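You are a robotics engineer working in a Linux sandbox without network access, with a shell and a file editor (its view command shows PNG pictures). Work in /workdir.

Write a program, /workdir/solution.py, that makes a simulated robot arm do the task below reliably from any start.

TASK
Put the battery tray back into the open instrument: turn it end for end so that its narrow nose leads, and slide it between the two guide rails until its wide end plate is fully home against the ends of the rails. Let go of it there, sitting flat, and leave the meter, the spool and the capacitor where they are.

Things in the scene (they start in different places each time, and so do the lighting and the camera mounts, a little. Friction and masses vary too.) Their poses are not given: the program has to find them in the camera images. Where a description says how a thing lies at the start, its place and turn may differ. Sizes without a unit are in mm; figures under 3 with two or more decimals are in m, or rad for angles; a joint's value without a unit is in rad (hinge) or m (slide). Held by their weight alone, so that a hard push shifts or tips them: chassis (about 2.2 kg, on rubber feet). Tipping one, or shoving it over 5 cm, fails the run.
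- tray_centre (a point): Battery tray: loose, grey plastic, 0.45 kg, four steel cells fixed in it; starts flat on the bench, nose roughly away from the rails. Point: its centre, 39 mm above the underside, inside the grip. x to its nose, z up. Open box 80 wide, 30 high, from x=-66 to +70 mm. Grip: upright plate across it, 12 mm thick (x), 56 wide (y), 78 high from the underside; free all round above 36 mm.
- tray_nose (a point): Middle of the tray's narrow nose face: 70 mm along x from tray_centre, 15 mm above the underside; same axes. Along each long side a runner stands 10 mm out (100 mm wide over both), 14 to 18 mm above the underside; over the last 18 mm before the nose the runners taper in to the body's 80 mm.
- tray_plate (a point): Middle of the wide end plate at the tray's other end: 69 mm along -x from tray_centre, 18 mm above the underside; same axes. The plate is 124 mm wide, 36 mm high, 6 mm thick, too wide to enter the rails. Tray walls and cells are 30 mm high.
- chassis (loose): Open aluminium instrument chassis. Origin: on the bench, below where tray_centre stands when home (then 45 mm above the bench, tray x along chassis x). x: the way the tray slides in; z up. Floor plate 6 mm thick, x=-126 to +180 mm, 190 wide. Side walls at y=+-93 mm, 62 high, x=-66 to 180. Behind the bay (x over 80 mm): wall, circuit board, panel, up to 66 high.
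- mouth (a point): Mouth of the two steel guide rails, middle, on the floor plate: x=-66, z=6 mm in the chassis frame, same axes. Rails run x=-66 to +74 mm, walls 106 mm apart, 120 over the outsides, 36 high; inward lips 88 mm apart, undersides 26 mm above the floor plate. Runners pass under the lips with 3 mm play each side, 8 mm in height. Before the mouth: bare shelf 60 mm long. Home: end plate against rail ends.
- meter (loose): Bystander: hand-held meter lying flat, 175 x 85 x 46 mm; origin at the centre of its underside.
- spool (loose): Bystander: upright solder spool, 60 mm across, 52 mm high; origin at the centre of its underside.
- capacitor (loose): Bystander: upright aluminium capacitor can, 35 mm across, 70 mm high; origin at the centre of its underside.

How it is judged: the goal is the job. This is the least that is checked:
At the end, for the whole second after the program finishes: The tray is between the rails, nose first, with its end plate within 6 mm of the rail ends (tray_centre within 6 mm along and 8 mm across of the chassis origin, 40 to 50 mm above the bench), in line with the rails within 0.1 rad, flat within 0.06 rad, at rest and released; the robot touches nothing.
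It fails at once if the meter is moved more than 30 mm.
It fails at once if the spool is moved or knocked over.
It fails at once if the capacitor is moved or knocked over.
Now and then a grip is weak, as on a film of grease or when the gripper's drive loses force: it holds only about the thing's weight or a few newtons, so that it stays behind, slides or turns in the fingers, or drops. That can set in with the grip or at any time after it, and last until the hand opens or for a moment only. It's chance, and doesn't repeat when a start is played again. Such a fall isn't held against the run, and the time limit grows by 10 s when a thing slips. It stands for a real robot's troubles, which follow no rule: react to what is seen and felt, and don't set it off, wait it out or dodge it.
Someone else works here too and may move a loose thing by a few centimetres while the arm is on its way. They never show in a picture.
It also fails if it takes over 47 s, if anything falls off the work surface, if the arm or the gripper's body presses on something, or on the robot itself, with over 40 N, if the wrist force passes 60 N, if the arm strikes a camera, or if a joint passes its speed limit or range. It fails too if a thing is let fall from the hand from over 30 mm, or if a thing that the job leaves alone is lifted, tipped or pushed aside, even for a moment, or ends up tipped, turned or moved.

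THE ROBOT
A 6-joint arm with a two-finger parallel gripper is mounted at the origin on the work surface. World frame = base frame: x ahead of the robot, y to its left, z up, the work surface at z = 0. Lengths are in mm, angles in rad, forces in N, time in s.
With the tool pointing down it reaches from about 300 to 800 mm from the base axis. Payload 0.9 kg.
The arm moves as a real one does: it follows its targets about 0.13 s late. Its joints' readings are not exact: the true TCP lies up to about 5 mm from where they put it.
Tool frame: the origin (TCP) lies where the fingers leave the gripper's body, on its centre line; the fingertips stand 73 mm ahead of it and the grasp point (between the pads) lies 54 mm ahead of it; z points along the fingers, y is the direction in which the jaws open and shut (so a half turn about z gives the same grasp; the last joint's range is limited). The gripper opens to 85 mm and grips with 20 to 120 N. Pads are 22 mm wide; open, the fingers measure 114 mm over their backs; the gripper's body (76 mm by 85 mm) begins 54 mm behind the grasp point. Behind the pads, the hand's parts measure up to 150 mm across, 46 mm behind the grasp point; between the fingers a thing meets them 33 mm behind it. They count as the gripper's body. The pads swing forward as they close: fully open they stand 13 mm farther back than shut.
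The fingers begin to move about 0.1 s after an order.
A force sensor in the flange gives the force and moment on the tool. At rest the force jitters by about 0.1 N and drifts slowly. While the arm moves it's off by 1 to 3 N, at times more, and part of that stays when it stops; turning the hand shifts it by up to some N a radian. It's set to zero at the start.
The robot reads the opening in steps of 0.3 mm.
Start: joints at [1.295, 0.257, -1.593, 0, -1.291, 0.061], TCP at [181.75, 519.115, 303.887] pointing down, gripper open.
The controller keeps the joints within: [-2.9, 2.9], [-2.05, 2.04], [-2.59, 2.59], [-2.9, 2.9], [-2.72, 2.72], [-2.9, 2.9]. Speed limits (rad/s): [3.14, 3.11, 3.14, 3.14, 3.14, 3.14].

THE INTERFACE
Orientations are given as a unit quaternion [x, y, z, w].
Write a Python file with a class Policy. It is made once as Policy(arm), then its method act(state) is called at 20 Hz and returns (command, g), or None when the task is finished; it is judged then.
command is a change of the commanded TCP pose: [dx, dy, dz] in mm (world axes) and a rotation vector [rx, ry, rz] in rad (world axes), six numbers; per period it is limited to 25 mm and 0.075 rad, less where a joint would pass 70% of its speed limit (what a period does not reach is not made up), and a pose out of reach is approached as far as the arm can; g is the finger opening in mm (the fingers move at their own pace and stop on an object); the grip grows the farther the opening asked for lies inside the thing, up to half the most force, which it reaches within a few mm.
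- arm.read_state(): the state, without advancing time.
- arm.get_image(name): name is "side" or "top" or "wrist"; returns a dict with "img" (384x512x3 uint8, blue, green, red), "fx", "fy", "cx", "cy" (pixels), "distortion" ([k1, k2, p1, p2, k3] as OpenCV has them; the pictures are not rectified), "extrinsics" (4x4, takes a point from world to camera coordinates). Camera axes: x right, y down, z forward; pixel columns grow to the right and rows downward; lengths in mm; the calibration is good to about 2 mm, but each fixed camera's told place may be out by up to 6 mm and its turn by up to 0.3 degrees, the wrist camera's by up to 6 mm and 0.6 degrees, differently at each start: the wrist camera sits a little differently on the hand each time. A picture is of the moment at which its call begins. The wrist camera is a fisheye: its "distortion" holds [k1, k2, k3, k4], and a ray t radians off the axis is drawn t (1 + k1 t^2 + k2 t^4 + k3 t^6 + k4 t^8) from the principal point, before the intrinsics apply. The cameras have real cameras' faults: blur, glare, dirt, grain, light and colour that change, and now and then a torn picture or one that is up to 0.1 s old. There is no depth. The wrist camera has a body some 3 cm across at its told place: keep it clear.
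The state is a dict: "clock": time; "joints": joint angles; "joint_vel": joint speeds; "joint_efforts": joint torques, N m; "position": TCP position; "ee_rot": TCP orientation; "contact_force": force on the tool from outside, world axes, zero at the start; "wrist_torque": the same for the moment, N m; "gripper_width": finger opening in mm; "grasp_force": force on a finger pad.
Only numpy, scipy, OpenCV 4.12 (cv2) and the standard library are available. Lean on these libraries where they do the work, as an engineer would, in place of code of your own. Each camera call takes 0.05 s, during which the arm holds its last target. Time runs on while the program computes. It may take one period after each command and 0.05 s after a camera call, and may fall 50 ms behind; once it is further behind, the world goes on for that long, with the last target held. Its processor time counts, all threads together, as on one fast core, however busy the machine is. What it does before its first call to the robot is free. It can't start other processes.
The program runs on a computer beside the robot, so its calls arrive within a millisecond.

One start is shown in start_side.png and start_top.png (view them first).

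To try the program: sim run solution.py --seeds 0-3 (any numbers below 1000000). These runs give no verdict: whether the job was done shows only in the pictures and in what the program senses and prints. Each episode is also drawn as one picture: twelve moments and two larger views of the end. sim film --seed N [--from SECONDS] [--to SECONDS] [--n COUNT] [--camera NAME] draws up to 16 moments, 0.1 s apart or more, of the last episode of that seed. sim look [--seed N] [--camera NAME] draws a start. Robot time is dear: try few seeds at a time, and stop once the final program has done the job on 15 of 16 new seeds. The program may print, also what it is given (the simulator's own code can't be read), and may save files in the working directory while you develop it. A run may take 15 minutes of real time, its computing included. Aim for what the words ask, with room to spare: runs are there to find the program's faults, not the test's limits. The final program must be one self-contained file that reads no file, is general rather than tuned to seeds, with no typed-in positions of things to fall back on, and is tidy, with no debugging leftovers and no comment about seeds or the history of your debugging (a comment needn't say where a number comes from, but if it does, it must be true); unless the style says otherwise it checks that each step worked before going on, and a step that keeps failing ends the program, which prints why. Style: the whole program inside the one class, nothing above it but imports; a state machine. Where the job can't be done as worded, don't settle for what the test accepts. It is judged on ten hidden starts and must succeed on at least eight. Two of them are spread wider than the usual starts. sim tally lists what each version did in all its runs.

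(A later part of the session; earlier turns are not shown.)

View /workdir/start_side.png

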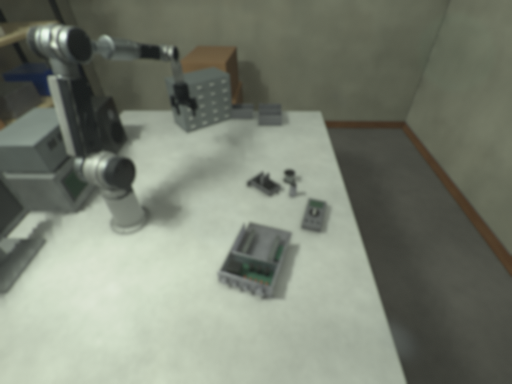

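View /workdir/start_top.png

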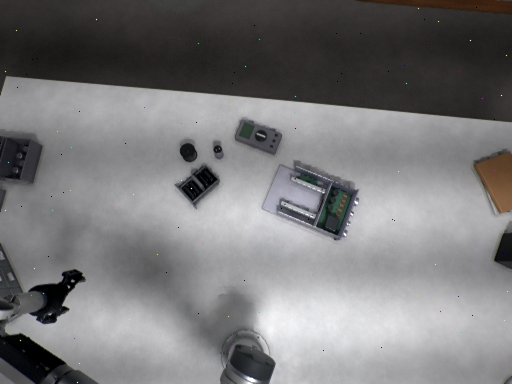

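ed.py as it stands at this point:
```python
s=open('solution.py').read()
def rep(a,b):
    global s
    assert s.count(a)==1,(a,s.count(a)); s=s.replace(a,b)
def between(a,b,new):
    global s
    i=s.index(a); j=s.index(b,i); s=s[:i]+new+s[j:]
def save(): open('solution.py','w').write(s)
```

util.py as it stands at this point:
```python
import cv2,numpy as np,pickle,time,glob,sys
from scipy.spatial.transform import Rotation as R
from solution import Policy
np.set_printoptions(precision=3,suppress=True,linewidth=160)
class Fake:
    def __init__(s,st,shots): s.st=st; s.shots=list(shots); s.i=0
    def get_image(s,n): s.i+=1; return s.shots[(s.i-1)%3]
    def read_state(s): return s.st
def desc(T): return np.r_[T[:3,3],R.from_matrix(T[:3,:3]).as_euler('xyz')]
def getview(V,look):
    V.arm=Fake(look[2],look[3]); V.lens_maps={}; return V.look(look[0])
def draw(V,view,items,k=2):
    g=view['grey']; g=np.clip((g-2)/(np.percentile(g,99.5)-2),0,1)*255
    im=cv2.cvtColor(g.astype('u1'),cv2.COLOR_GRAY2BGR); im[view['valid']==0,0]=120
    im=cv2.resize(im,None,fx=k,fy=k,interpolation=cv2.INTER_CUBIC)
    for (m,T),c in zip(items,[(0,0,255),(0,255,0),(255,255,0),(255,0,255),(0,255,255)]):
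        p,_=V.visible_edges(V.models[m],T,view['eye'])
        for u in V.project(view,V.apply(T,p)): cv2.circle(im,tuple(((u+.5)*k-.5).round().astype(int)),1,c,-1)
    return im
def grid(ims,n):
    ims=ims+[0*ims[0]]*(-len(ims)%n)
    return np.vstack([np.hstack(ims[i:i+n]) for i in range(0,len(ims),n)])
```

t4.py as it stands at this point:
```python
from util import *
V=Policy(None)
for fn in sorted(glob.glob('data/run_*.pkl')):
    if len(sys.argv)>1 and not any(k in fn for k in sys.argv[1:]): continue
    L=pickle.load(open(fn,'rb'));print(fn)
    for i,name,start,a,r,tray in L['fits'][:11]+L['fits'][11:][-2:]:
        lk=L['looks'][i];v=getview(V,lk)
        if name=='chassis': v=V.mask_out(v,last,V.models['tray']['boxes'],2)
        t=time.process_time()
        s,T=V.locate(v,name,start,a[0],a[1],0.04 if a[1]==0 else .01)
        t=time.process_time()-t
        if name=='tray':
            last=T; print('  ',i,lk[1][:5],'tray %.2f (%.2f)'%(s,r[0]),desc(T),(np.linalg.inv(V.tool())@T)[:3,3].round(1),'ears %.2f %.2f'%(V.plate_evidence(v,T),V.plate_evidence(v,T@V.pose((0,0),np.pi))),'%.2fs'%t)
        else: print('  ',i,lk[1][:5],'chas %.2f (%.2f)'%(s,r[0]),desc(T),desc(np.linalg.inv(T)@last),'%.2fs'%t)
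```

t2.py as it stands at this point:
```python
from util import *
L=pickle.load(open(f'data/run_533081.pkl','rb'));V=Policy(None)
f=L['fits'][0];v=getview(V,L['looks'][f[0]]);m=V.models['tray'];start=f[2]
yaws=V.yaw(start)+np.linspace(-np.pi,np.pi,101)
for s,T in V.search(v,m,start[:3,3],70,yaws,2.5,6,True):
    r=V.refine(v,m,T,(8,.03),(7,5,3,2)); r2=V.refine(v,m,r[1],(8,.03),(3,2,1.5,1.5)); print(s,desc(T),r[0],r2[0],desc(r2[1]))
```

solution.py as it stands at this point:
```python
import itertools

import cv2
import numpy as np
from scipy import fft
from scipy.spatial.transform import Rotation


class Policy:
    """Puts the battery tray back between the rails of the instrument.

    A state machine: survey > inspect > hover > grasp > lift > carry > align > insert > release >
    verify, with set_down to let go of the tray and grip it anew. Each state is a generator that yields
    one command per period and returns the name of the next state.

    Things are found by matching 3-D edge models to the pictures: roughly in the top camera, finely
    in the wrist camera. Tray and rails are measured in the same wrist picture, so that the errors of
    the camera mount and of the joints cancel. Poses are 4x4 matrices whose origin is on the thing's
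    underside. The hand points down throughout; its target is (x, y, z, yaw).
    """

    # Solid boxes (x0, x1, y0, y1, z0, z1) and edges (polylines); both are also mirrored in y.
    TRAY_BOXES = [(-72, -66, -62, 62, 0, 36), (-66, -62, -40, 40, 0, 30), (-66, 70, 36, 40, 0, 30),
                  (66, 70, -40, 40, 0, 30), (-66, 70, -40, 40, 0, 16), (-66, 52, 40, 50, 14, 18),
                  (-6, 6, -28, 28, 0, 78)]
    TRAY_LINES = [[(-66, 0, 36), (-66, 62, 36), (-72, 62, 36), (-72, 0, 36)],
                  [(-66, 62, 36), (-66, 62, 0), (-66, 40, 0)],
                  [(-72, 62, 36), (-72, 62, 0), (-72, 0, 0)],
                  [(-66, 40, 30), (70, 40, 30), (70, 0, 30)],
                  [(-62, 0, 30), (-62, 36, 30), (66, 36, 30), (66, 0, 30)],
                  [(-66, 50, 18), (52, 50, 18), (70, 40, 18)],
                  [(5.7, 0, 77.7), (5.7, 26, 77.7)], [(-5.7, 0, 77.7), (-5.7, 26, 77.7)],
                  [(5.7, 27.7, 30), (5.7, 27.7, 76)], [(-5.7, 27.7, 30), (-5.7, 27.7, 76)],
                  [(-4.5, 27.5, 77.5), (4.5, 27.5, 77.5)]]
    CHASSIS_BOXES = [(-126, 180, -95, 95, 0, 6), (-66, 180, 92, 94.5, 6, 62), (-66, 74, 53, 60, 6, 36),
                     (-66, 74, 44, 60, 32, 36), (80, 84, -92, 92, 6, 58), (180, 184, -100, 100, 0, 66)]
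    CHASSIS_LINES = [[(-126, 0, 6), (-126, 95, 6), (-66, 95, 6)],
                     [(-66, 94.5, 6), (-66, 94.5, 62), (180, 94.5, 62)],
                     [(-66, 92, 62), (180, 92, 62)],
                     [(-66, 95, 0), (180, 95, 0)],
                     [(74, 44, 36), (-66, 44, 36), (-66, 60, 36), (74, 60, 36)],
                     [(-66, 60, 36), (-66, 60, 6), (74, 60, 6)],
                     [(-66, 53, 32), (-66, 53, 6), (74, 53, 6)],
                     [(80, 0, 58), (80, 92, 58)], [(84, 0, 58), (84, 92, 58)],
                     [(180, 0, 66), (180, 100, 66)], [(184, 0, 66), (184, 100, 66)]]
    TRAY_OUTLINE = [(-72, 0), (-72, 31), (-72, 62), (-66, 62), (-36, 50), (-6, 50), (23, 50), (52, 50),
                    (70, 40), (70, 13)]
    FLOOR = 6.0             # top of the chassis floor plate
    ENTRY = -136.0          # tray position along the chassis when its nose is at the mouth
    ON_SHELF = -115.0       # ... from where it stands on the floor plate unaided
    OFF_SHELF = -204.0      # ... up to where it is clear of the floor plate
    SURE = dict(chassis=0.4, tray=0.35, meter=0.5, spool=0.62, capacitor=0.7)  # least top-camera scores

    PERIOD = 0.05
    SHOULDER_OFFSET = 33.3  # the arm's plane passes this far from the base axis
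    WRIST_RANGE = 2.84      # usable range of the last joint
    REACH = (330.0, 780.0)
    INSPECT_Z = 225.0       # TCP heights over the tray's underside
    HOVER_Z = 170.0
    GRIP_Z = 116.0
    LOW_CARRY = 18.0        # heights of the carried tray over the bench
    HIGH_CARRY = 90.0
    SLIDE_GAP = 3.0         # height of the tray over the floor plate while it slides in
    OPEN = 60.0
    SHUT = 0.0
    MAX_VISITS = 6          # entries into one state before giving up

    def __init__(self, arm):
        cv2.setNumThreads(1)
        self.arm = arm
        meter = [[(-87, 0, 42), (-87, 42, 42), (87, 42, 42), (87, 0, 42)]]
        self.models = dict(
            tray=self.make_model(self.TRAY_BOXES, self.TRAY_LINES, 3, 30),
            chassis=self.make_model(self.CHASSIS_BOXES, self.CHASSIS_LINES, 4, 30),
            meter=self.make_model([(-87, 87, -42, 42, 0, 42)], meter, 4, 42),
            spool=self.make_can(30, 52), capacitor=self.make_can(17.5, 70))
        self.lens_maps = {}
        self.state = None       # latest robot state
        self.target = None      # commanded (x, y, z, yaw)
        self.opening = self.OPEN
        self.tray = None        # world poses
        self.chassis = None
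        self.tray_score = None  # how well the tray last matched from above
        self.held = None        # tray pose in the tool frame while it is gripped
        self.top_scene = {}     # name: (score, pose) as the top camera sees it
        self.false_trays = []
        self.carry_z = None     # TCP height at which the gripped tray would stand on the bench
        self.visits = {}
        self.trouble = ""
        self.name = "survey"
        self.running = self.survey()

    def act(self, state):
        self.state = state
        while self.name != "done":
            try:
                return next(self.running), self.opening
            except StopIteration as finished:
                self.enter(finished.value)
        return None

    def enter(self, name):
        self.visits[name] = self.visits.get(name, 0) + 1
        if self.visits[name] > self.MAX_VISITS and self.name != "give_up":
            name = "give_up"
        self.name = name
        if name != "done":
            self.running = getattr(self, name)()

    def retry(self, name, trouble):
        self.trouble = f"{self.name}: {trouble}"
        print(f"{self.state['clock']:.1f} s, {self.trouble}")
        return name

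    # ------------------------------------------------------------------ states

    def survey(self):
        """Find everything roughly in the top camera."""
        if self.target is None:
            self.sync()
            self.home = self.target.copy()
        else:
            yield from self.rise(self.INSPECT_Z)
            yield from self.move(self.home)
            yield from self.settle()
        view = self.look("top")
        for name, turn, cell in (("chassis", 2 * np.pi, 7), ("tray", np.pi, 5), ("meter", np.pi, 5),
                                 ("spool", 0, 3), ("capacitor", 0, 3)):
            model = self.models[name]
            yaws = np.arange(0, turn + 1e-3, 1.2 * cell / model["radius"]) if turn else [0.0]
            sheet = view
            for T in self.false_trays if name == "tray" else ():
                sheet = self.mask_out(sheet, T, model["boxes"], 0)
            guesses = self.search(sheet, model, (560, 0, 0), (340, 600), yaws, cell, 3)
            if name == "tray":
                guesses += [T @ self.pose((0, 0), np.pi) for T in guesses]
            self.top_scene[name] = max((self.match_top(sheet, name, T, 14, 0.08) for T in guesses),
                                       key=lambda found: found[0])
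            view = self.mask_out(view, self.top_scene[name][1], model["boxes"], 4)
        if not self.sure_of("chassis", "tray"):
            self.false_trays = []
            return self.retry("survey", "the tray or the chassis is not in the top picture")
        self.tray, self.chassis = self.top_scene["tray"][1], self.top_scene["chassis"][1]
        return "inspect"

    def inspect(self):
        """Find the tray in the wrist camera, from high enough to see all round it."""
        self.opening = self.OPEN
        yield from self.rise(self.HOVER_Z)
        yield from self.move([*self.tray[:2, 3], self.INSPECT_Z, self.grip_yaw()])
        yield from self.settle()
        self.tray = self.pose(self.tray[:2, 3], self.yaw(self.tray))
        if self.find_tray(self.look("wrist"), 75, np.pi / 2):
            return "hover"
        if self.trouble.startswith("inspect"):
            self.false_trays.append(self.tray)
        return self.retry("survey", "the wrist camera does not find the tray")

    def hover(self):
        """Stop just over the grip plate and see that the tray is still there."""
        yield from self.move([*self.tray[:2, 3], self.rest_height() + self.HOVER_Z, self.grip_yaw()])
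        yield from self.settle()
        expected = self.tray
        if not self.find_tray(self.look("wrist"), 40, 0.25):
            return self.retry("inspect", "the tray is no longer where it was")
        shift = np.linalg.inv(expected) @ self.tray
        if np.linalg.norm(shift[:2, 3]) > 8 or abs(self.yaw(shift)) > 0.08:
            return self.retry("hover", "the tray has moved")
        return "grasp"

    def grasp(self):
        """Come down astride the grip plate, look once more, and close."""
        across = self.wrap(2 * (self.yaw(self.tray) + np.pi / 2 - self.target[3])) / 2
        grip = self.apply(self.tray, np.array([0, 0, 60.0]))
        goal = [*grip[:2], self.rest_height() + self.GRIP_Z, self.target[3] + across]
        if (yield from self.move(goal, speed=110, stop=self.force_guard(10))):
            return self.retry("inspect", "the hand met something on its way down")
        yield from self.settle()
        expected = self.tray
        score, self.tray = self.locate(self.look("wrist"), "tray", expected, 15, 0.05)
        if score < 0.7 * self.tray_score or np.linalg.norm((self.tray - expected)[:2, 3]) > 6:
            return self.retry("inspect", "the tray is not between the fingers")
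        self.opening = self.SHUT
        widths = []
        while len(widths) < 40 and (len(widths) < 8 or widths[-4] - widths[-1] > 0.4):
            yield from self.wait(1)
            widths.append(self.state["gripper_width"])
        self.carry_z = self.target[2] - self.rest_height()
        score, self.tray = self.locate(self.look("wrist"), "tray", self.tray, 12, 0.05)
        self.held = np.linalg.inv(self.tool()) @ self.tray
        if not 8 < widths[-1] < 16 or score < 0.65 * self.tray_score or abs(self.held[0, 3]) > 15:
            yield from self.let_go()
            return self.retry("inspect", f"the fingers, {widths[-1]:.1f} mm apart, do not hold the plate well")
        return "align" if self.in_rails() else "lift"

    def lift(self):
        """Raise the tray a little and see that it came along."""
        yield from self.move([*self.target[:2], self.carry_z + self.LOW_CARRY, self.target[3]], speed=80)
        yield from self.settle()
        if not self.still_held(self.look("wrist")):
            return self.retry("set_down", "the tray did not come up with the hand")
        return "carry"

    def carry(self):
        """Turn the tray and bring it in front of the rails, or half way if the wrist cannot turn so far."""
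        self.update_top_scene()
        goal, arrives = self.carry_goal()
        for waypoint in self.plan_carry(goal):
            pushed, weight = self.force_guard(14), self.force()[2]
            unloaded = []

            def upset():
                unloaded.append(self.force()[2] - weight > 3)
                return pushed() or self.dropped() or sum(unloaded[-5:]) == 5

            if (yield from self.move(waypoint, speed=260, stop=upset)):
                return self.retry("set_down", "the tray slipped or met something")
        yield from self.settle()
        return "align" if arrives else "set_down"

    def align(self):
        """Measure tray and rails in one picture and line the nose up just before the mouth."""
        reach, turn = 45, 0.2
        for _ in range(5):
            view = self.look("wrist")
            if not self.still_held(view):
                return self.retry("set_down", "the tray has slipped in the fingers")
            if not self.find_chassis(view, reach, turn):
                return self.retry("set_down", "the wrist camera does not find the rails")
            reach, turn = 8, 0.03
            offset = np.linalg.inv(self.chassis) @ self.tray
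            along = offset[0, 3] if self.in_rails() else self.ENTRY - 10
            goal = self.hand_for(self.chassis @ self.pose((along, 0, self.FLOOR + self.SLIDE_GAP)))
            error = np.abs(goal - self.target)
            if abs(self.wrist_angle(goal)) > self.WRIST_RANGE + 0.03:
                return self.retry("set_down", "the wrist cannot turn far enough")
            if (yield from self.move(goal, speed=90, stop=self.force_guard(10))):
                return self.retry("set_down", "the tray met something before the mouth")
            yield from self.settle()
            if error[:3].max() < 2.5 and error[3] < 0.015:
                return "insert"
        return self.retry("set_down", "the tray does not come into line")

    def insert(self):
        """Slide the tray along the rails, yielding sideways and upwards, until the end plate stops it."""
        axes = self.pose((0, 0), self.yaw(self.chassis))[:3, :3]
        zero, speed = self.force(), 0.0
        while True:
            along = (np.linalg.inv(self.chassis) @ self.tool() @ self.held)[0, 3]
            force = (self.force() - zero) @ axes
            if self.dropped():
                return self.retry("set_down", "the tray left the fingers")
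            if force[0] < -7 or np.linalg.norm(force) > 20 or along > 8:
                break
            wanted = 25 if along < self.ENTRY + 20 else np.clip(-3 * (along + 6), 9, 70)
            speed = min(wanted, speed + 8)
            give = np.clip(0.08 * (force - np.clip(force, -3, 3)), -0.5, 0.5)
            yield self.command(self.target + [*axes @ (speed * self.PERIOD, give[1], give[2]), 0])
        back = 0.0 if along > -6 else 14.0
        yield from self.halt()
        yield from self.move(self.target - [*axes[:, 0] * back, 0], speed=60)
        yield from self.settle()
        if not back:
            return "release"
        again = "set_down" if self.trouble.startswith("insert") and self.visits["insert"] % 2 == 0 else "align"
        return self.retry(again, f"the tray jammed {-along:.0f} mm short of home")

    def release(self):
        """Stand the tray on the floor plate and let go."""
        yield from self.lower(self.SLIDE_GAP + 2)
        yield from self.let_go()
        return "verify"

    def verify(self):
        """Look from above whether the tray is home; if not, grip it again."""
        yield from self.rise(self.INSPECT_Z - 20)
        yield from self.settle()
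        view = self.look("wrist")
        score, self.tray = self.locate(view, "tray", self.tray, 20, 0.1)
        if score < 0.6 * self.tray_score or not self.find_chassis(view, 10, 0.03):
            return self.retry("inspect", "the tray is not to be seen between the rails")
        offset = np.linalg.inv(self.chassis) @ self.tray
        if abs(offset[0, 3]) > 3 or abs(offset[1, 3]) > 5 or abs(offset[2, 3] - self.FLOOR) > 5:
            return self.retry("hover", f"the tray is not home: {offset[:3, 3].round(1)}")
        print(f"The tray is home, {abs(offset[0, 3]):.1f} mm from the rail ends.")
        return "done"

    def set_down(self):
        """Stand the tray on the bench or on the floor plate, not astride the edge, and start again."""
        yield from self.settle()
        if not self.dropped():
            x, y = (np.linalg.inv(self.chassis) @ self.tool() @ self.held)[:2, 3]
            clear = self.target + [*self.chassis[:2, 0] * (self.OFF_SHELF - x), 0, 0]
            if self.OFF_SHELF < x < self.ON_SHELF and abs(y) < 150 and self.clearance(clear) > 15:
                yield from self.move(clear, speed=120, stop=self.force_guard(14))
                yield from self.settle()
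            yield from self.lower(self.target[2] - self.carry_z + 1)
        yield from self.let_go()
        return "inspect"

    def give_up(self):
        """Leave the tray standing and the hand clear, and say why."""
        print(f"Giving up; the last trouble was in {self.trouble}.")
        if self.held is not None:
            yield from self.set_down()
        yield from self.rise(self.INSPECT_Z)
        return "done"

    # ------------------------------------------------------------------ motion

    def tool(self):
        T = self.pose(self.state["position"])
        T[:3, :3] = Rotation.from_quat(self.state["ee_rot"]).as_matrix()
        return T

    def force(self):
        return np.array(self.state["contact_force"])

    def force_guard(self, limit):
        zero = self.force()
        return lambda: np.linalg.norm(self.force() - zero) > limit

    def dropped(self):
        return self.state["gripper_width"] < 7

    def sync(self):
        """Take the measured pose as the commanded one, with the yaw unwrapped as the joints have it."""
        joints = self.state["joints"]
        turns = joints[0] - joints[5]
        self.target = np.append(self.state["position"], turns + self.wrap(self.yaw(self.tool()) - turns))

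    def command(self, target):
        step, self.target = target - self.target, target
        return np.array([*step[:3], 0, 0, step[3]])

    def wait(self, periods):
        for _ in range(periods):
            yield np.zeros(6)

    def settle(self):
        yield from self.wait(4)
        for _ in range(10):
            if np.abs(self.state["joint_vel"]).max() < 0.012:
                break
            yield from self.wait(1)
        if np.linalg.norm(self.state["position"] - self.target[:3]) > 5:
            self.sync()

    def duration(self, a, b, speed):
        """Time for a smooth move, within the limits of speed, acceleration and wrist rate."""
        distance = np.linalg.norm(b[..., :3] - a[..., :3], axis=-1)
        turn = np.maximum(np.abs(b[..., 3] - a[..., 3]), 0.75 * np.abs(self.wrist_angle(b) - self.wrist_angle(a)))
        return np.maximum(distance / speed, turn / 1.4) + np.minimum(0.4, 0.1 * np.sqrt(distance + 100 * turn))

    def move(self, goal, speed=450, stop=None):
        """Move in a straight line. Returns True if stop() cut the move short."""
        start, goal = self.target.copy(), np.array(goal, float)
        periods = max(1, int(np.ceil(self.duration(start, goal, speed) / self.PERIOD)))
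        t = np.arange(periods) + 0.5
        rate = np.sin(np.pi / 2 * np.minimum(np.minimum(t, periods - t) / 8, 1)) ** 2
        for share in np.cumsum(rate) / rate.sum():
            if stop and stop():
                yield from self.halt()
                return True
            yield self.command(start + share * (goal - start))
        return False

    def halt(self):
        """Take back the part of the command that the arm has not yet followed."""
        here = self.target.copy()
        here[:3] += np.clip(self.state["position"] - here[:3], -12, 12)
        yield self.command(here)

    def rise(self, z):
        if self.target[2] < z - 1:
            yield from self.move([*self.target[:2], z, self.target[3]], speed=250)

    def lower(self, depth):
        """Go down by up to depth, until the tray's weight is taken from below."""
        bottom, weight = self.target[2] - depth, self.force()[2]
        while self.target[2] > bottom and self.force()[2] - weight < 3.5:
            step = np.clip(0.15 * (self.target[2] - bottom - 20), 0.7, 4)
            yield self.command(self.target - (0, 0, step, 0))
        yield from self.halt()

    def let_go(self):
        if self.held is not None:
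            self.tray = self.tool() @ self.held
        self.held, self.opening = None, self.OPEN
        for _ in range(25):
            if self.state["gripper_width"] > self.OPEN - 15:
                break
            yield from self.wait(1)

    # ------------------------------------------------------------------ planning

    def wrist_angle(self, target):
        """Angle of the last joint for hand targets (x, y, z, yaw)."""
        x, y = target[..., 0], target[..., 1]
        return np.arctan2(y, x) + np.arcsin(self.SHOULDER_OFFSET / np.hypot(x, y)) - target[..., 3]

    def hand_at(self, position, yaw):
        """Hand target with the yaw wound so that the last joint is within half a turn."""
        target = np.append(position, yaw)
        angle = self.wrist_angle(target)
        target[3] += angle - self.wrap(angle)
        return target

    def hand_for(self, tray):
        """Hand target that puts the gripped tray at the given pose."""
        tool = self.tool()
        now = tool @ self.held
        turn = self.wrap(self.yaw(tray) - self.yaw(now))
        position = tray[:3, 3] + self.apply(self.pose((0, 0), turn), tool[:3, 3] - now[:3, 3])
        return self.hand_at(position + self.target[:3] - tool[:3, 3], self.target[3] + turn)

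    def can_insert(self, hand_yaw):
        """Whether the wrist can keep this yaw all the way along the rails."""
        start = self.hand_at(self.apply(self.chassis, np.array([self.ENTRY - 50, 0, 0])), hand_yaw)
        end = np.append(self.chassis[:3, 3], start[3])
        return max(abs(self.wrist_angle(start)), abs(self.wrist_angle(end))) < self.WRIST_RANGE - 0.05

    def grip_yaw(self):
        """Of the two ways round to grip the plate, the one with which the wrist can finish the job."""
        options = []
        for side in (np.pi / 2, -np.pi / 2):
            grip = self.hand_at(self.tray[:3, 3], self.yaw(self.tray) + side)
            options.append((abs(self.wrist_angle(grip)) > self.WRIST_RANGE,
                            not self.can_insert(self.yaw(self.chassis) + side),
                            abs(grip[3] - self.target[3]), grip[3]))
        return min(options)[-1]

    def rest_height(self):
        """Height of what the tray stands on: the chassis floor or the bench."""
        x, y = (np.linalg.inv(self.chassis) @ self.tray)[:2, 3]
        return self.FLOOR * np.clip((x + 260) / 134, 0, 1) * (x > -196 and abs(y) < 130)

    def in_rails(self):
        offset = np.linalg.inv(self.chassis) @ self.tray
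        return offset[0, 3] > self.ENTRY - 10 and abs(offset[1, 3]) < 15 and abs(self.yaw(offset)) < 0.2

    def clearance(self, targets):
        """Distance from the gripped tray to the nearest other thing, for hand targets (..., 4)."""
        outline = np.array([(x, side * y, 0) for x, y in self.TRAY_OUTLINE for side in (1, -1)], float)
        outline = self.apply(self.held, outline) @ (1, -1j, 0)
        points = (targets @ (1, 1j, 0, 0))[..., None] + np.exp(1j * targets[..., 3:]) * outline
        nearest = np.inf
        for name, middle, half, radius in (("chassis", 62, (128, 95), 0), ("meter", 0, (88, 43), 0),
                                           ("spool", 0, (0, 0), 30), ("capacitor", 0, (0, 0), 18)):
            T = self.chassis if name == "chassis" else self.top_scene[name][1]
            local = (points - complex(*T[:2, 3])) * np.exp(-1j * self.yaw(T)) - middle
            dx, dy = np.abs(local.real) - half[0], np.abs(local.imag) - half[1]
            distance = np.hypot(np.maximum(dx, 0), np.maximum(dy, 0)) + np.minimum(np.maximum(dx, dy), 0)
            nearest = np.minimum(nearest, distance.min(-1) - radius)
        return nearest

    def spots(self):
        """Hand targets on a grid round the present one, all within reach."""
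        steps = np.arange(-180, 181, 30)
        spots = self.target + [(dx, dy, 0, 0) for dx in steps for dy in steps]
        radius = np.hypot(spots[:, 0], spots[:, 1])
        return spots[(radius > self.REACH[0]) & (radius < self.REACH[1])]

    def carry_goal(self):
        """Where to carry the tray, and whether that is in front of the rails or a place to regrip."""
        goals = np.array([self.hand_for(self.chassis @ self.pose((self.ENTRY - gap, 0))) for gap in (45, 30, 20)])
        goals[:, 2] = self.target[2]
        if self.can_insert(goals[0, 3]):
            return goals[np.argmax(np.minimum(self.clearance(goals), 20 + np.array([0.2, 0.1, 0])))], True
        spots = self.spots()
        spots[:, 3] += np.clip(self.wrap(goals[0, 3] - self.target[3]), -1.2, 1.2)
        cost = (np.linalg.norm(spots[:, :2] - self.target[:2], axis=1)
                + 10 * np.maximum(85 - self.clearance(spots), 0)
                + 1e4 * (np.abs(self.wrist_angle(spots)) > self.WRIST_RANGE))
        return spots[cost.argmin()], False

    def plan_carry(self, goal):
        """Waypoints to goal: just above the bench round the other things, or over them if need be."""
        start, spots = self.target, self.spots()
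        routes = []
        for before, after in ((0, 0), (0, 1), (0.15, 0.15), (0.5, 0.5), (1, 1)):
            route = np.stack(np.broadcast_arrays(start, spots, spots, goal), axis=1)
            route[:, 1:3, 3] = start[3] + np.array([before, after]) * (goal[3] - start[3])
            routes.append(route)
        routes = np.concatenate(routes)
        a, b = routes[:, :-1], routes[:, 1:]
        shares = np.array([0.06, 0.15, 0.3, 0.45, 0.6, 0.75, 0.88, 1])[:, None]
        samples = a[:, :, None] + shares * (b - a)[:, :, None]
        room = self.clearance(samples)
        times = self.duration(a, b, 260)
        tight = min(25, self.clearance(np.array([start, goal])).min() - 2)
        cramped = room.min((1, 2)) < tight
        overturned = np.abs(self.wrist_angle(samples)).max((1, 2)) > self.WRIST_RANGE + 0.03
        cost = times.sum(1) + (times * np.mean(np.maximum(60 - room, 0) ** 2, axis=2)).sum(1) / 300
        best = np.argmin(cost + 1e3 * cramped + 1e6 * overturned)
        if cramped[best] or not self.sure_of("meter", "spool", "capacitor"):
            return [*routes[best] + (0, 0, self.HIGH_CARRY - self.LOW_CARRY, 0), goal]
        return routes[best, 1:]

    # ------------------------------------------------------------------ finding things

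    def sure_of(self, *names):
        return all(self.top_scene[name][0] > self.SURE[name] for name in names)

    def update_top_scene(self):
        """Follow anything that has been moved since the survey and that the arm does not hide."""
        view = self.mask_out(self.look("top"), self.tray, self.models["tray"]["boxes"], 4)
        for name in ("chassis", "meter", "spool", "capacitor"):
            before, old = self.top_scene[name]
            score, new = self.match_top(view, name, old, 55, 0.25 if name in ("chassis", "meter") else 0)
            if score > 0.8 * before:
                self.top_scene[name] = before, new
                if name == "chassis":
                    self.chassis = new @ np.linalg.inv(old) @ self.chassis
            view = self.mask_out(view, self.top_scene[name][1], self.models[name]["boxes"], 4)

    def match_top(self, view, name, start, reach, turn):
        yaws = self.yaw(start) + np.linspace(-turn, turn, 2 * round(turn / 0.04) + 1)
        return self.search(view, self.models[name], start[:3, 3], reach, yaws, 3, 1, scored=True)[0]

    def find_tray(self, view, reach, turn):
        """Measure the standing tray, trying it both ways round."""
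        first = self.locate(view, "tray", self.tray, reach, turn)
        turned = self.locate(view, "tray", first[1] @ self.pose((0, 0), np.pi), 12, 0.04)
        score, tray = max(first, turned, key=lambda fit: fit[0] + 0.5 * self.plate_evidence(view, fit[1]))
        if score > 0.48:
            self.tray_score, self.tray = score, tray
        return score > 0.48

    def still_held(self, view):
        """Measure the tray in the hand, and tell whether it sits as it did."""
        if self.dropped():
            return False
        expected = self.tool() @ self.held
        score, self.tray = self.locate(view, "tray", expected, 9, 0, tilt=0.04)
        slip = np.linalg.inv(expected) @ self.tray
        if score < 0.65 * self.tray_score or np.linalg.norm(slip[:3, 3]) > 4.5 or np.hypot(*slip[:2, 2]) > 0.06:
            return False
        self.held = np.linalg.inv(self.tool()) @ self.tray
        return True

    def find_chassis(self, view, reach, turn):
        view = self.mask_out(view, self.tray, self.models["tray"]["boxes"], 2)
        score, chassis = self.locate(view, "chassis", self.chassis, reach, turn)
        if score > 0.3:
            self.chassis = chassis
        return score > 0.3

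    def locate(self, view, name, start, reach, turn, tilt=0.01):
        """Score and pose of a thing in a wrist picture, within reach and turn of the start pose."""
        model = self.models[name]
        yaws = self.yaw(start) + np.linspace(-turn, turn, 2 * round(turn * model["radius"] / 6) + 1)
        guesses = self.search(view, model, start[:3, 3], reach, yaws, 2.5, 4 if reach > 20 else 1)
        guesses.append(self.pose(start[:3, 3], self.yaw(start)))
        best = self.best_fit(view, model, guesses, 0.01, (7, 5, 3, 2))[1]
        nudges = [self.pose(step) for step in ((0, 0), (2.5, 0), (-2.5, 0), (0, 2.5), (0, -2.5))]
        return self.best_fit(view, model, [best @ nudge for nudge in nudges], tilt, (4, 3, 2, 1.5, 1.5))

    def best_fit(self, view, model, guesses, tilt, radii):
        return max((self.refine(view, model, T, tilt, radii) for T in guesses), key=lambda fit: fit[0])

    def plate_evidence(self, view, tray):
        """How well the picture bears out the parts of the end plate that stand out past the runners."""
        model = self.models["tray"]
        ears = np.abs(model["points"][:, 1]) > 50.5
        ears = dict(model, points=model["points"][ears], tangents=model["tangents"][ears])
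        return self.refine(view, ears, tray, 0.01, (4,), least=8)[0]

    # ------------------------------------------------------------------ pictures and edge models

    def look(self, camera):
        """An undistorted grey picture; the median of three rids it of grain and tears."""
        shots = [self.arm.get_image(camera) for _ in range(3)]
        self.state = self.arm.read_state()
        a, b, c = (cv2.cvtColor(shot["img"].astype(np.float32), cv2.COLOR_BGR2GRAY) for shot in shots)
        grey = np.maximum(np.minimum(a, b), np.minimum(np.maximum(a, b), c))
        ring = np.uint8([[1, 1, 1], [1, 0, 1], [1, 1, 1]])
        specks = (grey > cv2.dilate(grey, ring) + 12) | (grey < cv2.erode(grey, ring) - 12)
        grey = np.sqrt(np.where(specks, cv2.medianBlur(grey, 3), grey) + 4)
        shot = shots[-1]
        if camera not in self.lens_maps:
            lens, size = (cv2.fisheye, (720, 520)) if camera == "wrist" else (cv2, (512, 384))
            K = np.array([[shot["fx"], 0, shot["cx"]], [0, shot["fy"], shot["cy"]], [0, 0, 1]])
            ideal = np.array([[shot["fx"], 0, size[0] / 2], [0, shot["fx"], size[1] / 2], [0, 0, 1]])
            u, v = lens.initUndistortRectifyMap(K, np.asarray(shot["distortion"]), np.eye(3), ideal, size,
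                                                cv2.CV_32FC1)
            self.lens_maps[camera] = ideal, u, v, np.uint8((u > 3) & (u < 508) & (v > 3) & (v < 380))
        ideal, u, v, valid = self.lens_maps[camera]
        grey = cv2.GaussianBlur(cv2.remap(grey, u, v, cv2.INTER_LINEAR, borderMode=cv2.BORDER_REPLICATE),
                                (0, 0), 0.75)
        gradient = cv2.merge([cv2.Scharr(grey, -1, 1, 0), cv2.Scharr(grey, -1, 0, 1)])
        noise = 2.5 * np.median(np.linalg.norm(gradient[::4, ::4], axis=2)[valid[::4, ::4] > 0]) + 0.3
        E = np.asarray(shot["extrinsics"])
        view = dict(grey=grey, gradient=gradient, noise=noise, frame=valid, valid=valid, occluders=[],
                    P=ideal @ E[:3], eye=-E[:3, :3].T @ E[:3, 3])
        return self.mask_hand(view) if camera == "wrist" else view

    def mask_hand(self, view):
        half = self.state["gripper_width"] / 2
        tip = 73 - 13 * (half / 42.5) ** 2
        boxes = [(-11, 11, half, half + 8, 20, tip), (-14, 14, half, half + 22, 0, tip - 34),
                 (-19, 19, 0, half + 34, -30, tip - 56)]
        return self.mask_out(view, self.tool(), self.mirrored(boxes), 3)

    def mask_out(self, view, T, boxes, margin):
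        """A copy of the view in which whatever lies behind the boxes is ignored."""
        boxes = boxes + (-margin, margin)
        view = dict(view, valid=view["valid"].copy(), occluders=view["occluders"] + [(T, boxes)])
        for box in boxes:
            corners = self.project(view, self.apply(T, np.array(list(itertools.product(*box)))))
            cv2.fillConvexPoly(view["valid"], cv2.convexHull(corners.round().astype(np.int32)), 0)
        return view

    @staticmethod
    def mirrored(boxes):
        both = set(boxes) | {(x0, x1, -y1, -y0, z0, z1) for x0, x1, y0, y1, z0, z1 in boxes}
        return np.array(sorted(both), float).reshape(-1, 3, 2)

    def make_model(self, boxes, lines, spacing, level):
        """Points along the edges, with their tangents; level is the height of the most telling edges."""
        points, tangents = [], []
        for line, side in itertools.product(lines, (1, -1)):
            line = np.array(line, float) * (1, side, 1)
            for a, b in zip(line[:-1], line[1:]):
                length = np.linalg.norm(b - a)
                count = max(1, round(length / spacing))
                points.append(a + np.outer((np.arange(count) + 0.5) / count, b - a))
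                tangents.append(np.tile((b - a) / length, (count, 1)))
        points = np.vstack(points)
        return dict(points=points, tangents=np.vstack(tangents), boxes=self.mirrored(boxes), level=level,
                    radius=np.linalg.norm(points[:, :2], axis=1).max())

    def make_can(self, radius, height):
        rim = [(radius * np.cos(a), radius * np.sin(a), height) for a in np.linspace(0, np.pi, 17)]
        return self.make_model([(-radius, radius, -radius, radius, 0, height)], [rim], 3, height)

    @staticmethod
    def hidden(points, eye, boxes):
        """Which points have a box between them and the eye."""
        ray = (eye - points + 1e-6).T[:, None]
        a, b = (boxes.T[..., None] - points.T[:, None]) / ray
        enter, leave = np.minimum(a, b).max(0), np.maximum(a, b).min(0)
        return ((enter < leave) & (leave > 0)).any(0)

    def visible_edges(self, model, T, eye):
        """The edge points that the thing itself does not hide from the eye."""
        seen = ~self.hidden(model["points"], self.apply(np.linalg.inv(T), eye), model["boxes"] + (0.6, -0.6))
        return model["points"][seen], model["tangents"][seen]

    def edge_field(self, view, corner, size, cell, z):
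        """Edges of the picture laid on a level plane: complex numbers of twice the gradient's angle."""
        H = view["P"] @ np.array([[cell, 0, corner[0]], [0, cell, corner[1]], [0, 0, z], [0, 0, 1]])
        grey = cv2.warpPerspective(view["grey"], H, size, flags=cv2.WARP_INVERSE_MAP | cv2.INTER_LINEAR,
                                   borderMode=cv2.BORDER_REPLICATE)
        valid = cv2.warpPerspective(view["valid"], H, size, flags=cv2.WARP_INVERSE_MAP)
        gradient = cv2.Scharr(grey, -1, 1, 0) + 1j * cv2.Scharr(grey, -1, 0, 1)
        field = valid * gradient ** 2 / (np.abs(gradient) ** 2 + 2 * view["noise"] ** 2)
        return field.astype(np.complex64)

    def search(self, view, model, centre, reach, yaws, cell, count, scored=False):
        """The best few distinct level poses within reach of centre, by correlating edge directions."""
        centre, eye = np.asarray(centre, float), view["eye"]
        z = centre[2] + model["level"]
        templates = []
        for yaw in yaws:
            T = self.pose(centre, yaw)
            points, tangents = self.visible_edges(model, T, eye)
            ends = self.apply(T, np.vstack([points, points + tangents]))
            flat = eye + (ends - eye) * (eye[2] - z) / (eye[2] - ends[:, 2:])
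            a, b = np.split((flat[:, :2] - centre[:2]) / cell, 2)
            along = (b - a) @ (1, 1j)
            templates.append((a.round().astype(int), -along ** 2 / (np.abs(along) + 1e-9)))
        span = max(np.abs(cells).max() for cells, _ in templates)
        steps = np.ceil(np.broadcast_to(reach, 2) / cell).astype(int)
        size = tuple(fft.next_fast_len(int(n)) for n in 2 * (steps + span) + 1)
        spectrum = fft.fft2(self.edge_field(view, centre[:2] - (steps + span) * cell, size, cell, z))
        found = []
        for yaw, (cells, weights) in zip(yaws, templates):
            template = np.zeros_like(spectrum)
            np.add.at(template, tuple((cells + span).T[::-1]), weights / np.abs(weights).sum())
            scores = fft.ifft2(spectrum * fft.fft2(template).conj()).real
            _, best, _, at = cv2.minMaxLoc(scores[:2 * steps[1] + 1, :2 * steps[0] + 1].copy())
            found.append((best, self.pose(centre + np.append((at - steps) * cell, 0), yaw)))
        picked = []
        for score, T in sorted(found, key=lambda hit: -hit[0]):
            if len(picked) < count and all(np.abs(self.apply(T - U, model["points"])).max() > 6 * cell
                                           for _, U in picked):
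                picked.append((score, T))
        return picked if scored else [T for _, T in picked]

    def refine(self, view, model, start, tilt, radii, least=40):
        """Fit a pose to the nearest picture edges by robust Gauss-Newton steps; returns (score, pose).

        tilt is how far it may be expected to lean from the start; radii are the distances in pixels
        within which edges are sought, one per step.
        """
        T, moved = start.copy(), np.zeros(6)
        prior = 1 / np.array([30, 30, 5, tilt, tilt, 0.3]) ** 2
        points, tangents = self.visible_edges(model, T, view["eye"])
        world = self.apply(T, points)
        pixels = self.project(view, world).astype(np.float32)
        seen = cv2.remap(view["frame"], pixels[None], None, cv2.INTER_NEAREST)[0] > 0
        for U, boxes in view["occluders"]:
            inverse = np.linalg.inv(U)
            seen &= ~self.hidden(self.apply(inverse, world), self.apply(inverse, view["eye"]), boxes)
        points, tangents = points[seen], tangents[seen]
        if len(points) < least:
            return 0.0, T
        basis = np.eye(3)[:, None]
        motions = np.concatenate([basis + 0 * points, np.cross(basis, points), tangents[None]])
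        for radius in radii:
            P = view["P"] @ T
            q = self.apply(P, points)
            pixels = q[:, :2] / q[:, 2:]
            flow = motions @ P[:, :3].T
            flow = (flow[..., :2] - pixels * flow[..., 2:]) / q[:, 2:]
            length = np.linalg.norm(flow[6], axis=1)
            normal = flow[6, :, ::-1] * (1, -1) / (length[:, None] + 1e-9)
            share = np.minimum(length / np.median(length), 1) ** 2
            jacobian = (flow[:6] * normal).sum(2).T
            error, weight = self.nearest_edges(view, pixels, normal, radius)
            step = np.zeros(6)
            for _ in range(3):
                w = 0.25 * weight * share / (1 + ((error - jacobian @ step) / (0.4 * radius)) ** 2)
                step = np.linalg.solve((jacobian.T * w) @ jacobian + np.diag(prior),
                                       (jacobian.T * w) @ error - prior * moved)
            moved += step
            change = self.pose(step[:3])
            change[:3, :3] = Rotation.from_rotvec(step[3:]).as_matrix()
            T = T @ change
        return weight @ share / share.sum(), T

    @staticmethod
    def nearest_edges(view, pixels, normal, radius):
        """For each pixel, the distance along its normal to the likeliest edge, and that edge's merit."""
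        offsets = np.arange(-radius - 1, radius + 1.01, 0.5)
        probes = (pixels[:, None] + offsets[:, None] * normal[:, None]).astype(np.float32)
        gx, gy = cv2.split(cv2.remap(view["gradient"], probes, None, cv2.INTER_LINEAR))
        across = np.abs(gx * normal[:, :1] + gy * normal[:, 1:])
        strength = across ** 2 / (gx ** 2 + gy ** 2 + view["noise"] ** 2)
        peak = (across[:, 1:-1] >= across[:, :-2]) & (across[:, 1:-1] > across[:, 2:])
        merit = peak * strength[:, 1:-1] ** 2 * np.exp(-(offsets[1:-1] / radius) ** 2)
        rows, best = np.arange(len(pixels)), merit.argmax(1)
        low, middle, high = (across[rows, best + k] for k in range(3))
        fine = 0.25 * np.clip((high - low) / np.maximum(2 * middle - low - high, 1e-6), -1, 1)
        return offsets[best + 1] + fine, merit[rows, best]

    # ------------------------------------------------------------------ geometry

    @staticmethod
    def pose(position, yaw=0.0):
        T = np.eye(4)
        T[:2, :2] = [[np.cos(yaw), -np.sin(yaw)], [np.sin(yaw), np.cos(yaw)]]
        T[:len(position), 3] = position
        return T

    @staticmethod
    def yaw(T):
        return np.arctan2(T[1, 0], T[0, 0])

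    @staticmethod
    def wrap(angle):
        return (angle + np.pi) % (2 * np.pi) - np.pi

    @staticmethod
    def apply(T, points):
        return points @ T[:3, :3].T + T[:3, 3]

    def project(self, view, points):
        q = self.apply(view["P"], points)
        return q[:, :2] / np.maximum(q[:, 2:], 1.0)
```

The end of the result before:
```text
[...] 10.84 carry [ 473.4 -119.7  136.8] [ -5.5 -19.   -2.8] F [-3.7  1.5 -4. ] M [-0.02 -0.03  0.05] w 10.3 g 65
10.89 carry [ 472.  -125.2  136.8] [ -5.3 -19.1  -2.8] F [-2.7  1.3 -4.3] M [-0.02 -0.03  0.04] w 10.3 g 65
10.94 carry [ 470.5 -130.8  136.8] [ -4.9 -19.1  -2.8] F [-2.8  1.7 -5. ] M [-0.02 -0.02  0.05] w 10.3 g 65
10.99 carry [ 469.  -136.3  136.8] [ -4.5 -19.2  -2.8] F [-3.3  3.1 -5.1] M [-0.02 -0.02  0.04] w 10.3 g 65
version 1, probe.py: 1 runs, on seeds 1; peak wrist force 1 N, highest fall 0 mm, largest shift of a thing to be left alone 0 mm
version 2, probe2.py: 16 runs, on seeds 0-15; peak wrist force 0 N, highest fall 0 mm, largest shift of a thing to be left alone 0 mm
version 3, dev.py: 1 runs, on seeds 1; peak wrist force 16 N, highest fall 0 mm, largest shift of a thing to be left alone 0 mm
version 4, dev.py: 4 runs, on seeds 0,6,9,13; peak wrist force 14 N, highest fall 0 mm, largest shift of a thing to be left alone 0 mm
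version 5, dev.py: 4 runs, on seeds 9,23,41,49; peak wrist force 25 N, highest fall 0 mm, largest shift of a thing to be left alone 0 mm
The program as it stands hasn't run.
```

```bash
cd /workdir; python3 - <<'E'
from ed import *
between('''        for waypoint in self.plan_carry(goal):''','    def align(self):','''        slipping = self.slip_guard()
        for waypoint in self.plan_carry(goal):
            pushed = self.force_guard(14)
            if (yield from self.move(waypoint, speed=260, stop=lambda: slipping() or pushed())):
                bumped = pushed()
                yield from self.settle()
                if self.still_held(self.look("wrist")) and not bumped:
                    return self.retry("carry", "the grip wavered, but the tray has not shifted")
                return self.retry("set_down", "the tray slipped or met something")
        yield from self.settle()
        return "align" if arrives else "set_down"

''')
rep('''    def dropped(self):''','''    def slip_guard(self):
        """A test that turns true when the grip slackens, the fingers shift or the tray's weight goes."""
        start, unloaded = self.state, []

        def slipping():
            unloaded.append(self.force()[2] - start["contact_force"][2] > 3)
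            return (self.state["grasp_force"] < 0.75 * start["grasp_force"] or sum(unloaded[-5:]) == 5
                    or abs(self.state["gripper_width"] - start["gripper_width"]) > 0.7)
        return slipping

    def dropped(self):''')
between('''        expected = self.tool() @ self.held
        score, self.tray = self.locate(view, "tray", expected, 9''','    def find_chassis','''        self.tray = expected = self.tool() @ self.held
        score, tray = max((self.locate(view, "tray", expected @ self.pose((0, 0, -sag)), 12, 0, tilt=0.04)
                           for sag in (0, 9, 18)), key=lambda fit: fit[0])
        if score < 0.7 * self.tray_score:
            return False
        slip = np.linalg.inv(expected) @ tray
        self.tray, self.held = tray, np.linalg.inv(self.tool()) @ tray
        self.carry_z -= slip[2, 3]
        return np.linalg.norm(slip[:3, 3]) < 4.5 and np.hypot(*slip[:2, 2]) < 0.06

''')
rep('self.lower(self.target[2] - self.carry_z + 1)','self.lower(self.target[2] - self.carry_z + 2)')
rep('(self.target[2] - bottom - 20), 0.7, 4)','(self.target[2] - bottom - 16), 0.55, 4)')
between('''            options.append((abs(self.wrist_angle(grip))''','    def rest_height','''            end = self.hand_at(self.chassis[:3, 3], self.yaw(self.chassis) + side)
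            options.append((abs(self.wrist_angle(grip)) > self.WRIST_RANGE, not self.can_insert(end[3]),
                            abs(grip[3] - self.target[3]) + 2 * abs(end[3] - grip[3]), grip[3]))
        return min(options)[-1]

''')
rep('''    def spots(self):
        """Hand targets on a grid round the present one, all within reach."""''','''    def spots(self, centre):
        """Hand targets on a grid round the given one, all within reach."""''')
rep('spots = self.target + [(dx','spots = centre + [(dx')
between('''        spots = self.spots()
        spots[:, 3]''','''                + 10 * np''','''        turn = np.clip(self.wrap(goals[0, 3] - self.target[3]), -1.4, 1.4)
        front = np.array([*self.apply(self.chassis, np.array([self.OFF_SHELF - 40, 0, 0]))[:2],
                          self.target[2], self.target[3] + turn])
        spots = self.spots(front)
        cost = (np.linalg.norm(spots - front, axis=1)
''')
rep('start, spots = self.target, self.spots()','start, spots = self.target, self.spots(self.target)')
rep('''        goals[:, 2] = self.target[2]''','''        goals[:, 2] = self.carry_z + self.LOW_CARRY''')
rep('''                          self.target[2], self.target[3] + turn])''','''                          goals[0, 2], self.target[3] + turn])''')
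rep('''            return [*routes[best] + (0, 0, self.HIGH_CARRY - self.LOW_CARRY, 0), goal]''','''            routes[best, :, 2] = self.carry_z + self.HIGH_CARRY
            return [*routes[best], goal]''')
save()
E
cat > t6.py <<'E'
from util import *
V=Policy(None);rng=np.random.default_rng(0)
for fn in sorted(glob.glob('data/run_*.pkl')):
    L=pickle.load(open(fn,'rb'))
    f=[f for f in L['fits'] if f[1]=='chassis'][0]; v=getview(V,L['looks'][f[0]]); v=V.mask_out(v,f[5],V.models['tray']['boxes'],2)
    s0,T0=V.locate(v,'chassis',f[4][1],8,.03); out=[]
    for k in range(12):
        a=rng.uniform(0,6.28); st=V.pose(T0[:2,3]+rng.uniform(15,42)*np.array([np.cos(a),np.sin(a)]),V.yaw(T0)+rng.uniform(-.15,.15))
        s,T=V.locate(v,'chassis',st,45,.2); e=np.linalg.norm((T-T0)@[-66,0,30,1]); out.append('%.2f/%.0f'%(s,e))
    print(fn[9:15],'chassis %.2f'%s0,*out)
    f=L['fits'][0]; v=getview(V,L['looks'][f[0]]); T0=f[4][1]; out=[]
    for k in range(6):
        a=rng.uniform(0,6.28); V.tray=V.pose(T0[:2,3]+rng.uniform(15,65)*np.array([np.cos(a),np.sin(a)]),rng.uniform(0,6.28))
        V.find_tray(v,75,np.pi/2); out.append('%.2f/%.0f'%(V.tray_score,np.linalg.norm((V.tray-T0)@[70,0,30,1])))
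    print('       tray',*out)
L=pickle.load(open('data/run_533081.pkl','rb'));f=[f for f in L['fits'] if f[0]==7][0];v=getview(V,L['looks'][7]);V.held=np.linalg.inv(V.tool())@f[2];V.carry_z=116;V.tray_score=.8
print(V.still_held(v),V.held[:3,3],V.carry_z)
E
OMP_NUM_THREADS=1 python3 t6.py
```

```text
023713 chassis 0.53 0.53/0 0.51/2 0.53/0 0.21/5 0.52/0 0.23/11 0.53/0 0.53/0 0.53/0 0.31/8 0.53/0 0.53/0
       tray 0.76/0 0.77/0 0.77/0 0.76/0 0.76/0 0.77/0
026138 chassis 0.53 0.53/0 0.53/0 0.53/0 0.53/0 0.53/0 0.53/0 0.53/0 0.53/0 0.53/0 0.53/0 0.43/11 0.53/0
       tray 0.75/0 0.74/0 0.75/0 0.75/0 0.75/0 0.74/0
297619 chassis 0.61 0.52/2 0.52/2 0.60/0 0.61/0 0.51/2 0.61/0 0.62/1 0.61/0 0.60/0 0.60/0 0.62/1 0.51/2
       tray 0.78/0 0.78/0 0.78/0 0.78/0 0.78/0 0.78/0
332263 chassis 0.59 0.59/0 0.59/0 0.59/0 0.59/0 0.58/0 0.58/0 0.58/0 0.58/0 0.56/1 0.53/1 0.59/0 0.59/0
       tray 0.84/0 0.84/0 0.85/0 0.84/0 0.85/0 0.84/0
332958 chassis 0.55 0.55/0 0.55/0 0.55/0 0.55/0 0.55/0 0.48/5 0.55/0 0.55/0 0.43/19 0.42/3 0.55/0 0.55/0
       tray 0.82/0 0.82/1 0.82/1 0.82/1 0.82/0 0.82/1
409843 chassis 0.65 0.65/0 0.62/0 0.41/7 0.39/7 0.27/11 0.65/0 0.62/0 0.29/9 0.64/0 0.32/9 0.40/7 0.65/0
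       tray 0.84/0 0.84/0 0.84/0 0.84/0 0.84/0 0.83/0
533081 chassis 0.78 0.78/0 0.79/0 0.78/0 0.78/0 0.78/0 0.79/0 0.78/0 0.78/0 0.79/0 0.73/2 0.73/2 0.78/0
       tray 0.81/0 0.81/0 0.81/0 0.81/0 0.81/0 0.81/0
571354 chassis 0.57 0.49/5 0.57/0 0.57/0 0.49/5 0.57/0 0.57/0 0.57/0 0.56/0 0.57/0 0.57/0 0.57/0 0.55/1
       tray 0.77/1 0.77/1 0.77/1 0.77/1 0.77/1 0.77/1
False [  1.093   2.755 129.962] 128.71859185361757
```

```bash
cd /workdir; python3 - <<'E'
from ed import *
between('    def find_chassis','    def locate(','''    def find_chassis(self, view, reach, turn):
        """Measure the chassis; a second pass makes up for the parallax of a far-off first guess."""
        view = self.mask_out(view, self.tray, self.models["tray"]["boxes"], 2)
        first = self.locate(view, "chassis", self.chassis, reach, turn)
        level = self.pose([*first[1][:2, 3], self.chassis[2, 3]], self.yaw(first[1]))
        score, chassis = max(first, self.locate(view, "chassis", level, 22, 0.08), key=lambda fit: fit[0])
        if score > 0.33:
            self.chassis = chassis
        return score > 0.33

''')
save()
E
python3 - <<'E'
s=open('/workdir/t6.py').read()
s=s.replace("v=V.mask_out(v,f[5],V.models['tray']['boxes'],2)","V.tray=f[5]; v0=v; v=V.mask_out(v,f[5],V.models['tray']['boxes'],2)").replace("s,T=V.locate(v,'chassis',st,45,.2);","V.chassis=st; s=V.find_chassis(v0,45,.2); T=V.chassis;").replace("'%.2f/%.0f'%(s,e)","'%d/%.0f'%(s,e)").replace("range(12)","range(20)").replace("range(6)","range(0)")
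open('/workdir/t6.py','w').write(s)
E
OMP_NUM_THREADS=1 python3 t6.py | grep chassis
cat > inject.py <<'E'

Logged = Policy
class Policy(Logged):
    """Test rig: slackens the fingers at a chosen moment, until the program next opens them."""
    def act(s,st):
        r=super().act(st)
        if r is None: return r
        key='%06d'%(abs(s.arm.shots[0]['extrinsics'][0,3]*1e4)%1e6)
        name,delay,gap=PLAN[key]
        if s.name==name and not hasattr(s,'t0'): s.t0=st['clock']
        if hasattr(s,'t0') and st['clock']>=s.t0+delay and not hasattr(s,'over'):
            if r[1]>30: s.over=1
            else: r=(r[0],gap)
        return r
PLAN={'332263':('carry',2.2,16),'571354':('insert',0.2,13),'782924':('lift',0,13),'076258':('align',0.6,13)}
E
cat solution.py devtail.py inject.py > dev_inject.py; sim run dev_inject.py --seeds 0-3 | tee -a runs.log
```

```text
023713 chassis 0.53 1/0 1/0 1/0 1/2 1/0 1/0 1/0 1/0 1/0 1/0 1/0 1/0 1/2 1/0 1/0 1/0 1/0 1/0 1/0 1/0
026138 chassis 0.53 1/0 1/0 1/0 1/0 1/0 1/0 1/0 1/0 1/0 1/0 1/0 1/0 1/0 1/0 1/0 1/0 1/0 1/0 1/0 1/0
297619 chassis 0.61 1/0 1/0 1/1 1/0 1/0 1/0 1/1 1/1 1/1 1/1 1/0 1/0 1/0 1/0 1/0 1/0 1/1 1/1 1/1 1/0
332263 chassis 0.59 1/0 1/0 1/0 1/0 1/0 1/0 1/0 1/0 1/0 1/0 1/0 1/0 1/0 1/0 1/0 1/0 1/0 1/0 1/0 1/0
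332958 chassis 0.55 1/0 1/0 1/0 1/0 1/0 1/0 1/0 1/0 1/0 1/0 1/0 1/0 1/0 1/0 1/0 1/0 1/0 1/0 1/0 1/0
409843 chassis 0.65 1/0 1/0 1/0 1/0 1/0 1/0 1/0 1/0 1/0 1/0 1/0 1/0 1/0 1/0 1/0 1/0 1/0 1/0 1/0 1/0
533081 chassis 0.78 1/0 1/0 1/0 1/0 1/0 1/0 1/0 1/0 1/0 1/0 1/0 1/0 1/0 1/0 1/0 1/0 1/0 1/0 1/0 1/0
571354 chassis 0.57 1/0 1/0 1/0 1/0 1/0 1/0 1/0 1/0 1/0 1/0 1/0 1/0 1/0 1/0 1/0 1/0 1/0 1/0 1/0 1/0
seed 0: ran (30.04 s, 1.99 s of it while the program computed)
  peaks (forces smoothed over 0.04 s; joint_speed as a share of its limit): {'wrist_N': 17.19, 'joint_speed': 0.24}
  printed:
    9.2 s, carry: the tray slipped or met something
    The tray is home, 0.3 mm from the rail ends.
    key 332263
seed 1: ran (30.99 s, 1.99 s of it while the program computed)
  peaks (forces smoothed over 0.04 s; joint_speed as a share of its limit): {'wrist_N': 21.39, 'joint_speed': 0.3}
  printed:
    16.6 s, verify: the tray is not home: [ 3.3  4.4 14. ]
    20.3 s, align: the tray met something before the mouth
    The tray is home, 0.3 mm from the rail ends.
    key 571354
seed 2: ran (27.12 s, 2.07 s of it while the program computed)
  peaks (forces smoothed over 0.04 s; joint_speed as a share of its limit): {'wrist_N': 9.64, 'joint_speed': 0.55}; upsets: ['tray was moved 19 mm at 1.9 s']
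  printed:
    7.0 s, lift: the tray did not come up with the hand
    The tray is home, 0.2 mm from the rail ends.
    key 782924
seed 3: ran (30.85 s, 2.5 s of it while the program computed)
  peaks (forces smoothed over 0.04 s; joint_speed as a share of its limit): {'wrist_N': 11.42, 'joint_speed': 0.25}; upsets: ['tray was moved 25 mm at 1.4 s']
  printed:
    10.3 s, align: the tray met something before the mouth
    The tray is home, 0.0 mm from the rail ends.
    key 076258
seed 0 drawn, picture: /workdir/pics/film_30_0.png
seed 1 drawn, picture: /workdir/pics/film_30_1.png
seed 2 drawn, picture: /workdir/pics/film_30_2.png
seed 3 drawn, picture: /workdir/pics/film_30_3.png
4 run
```

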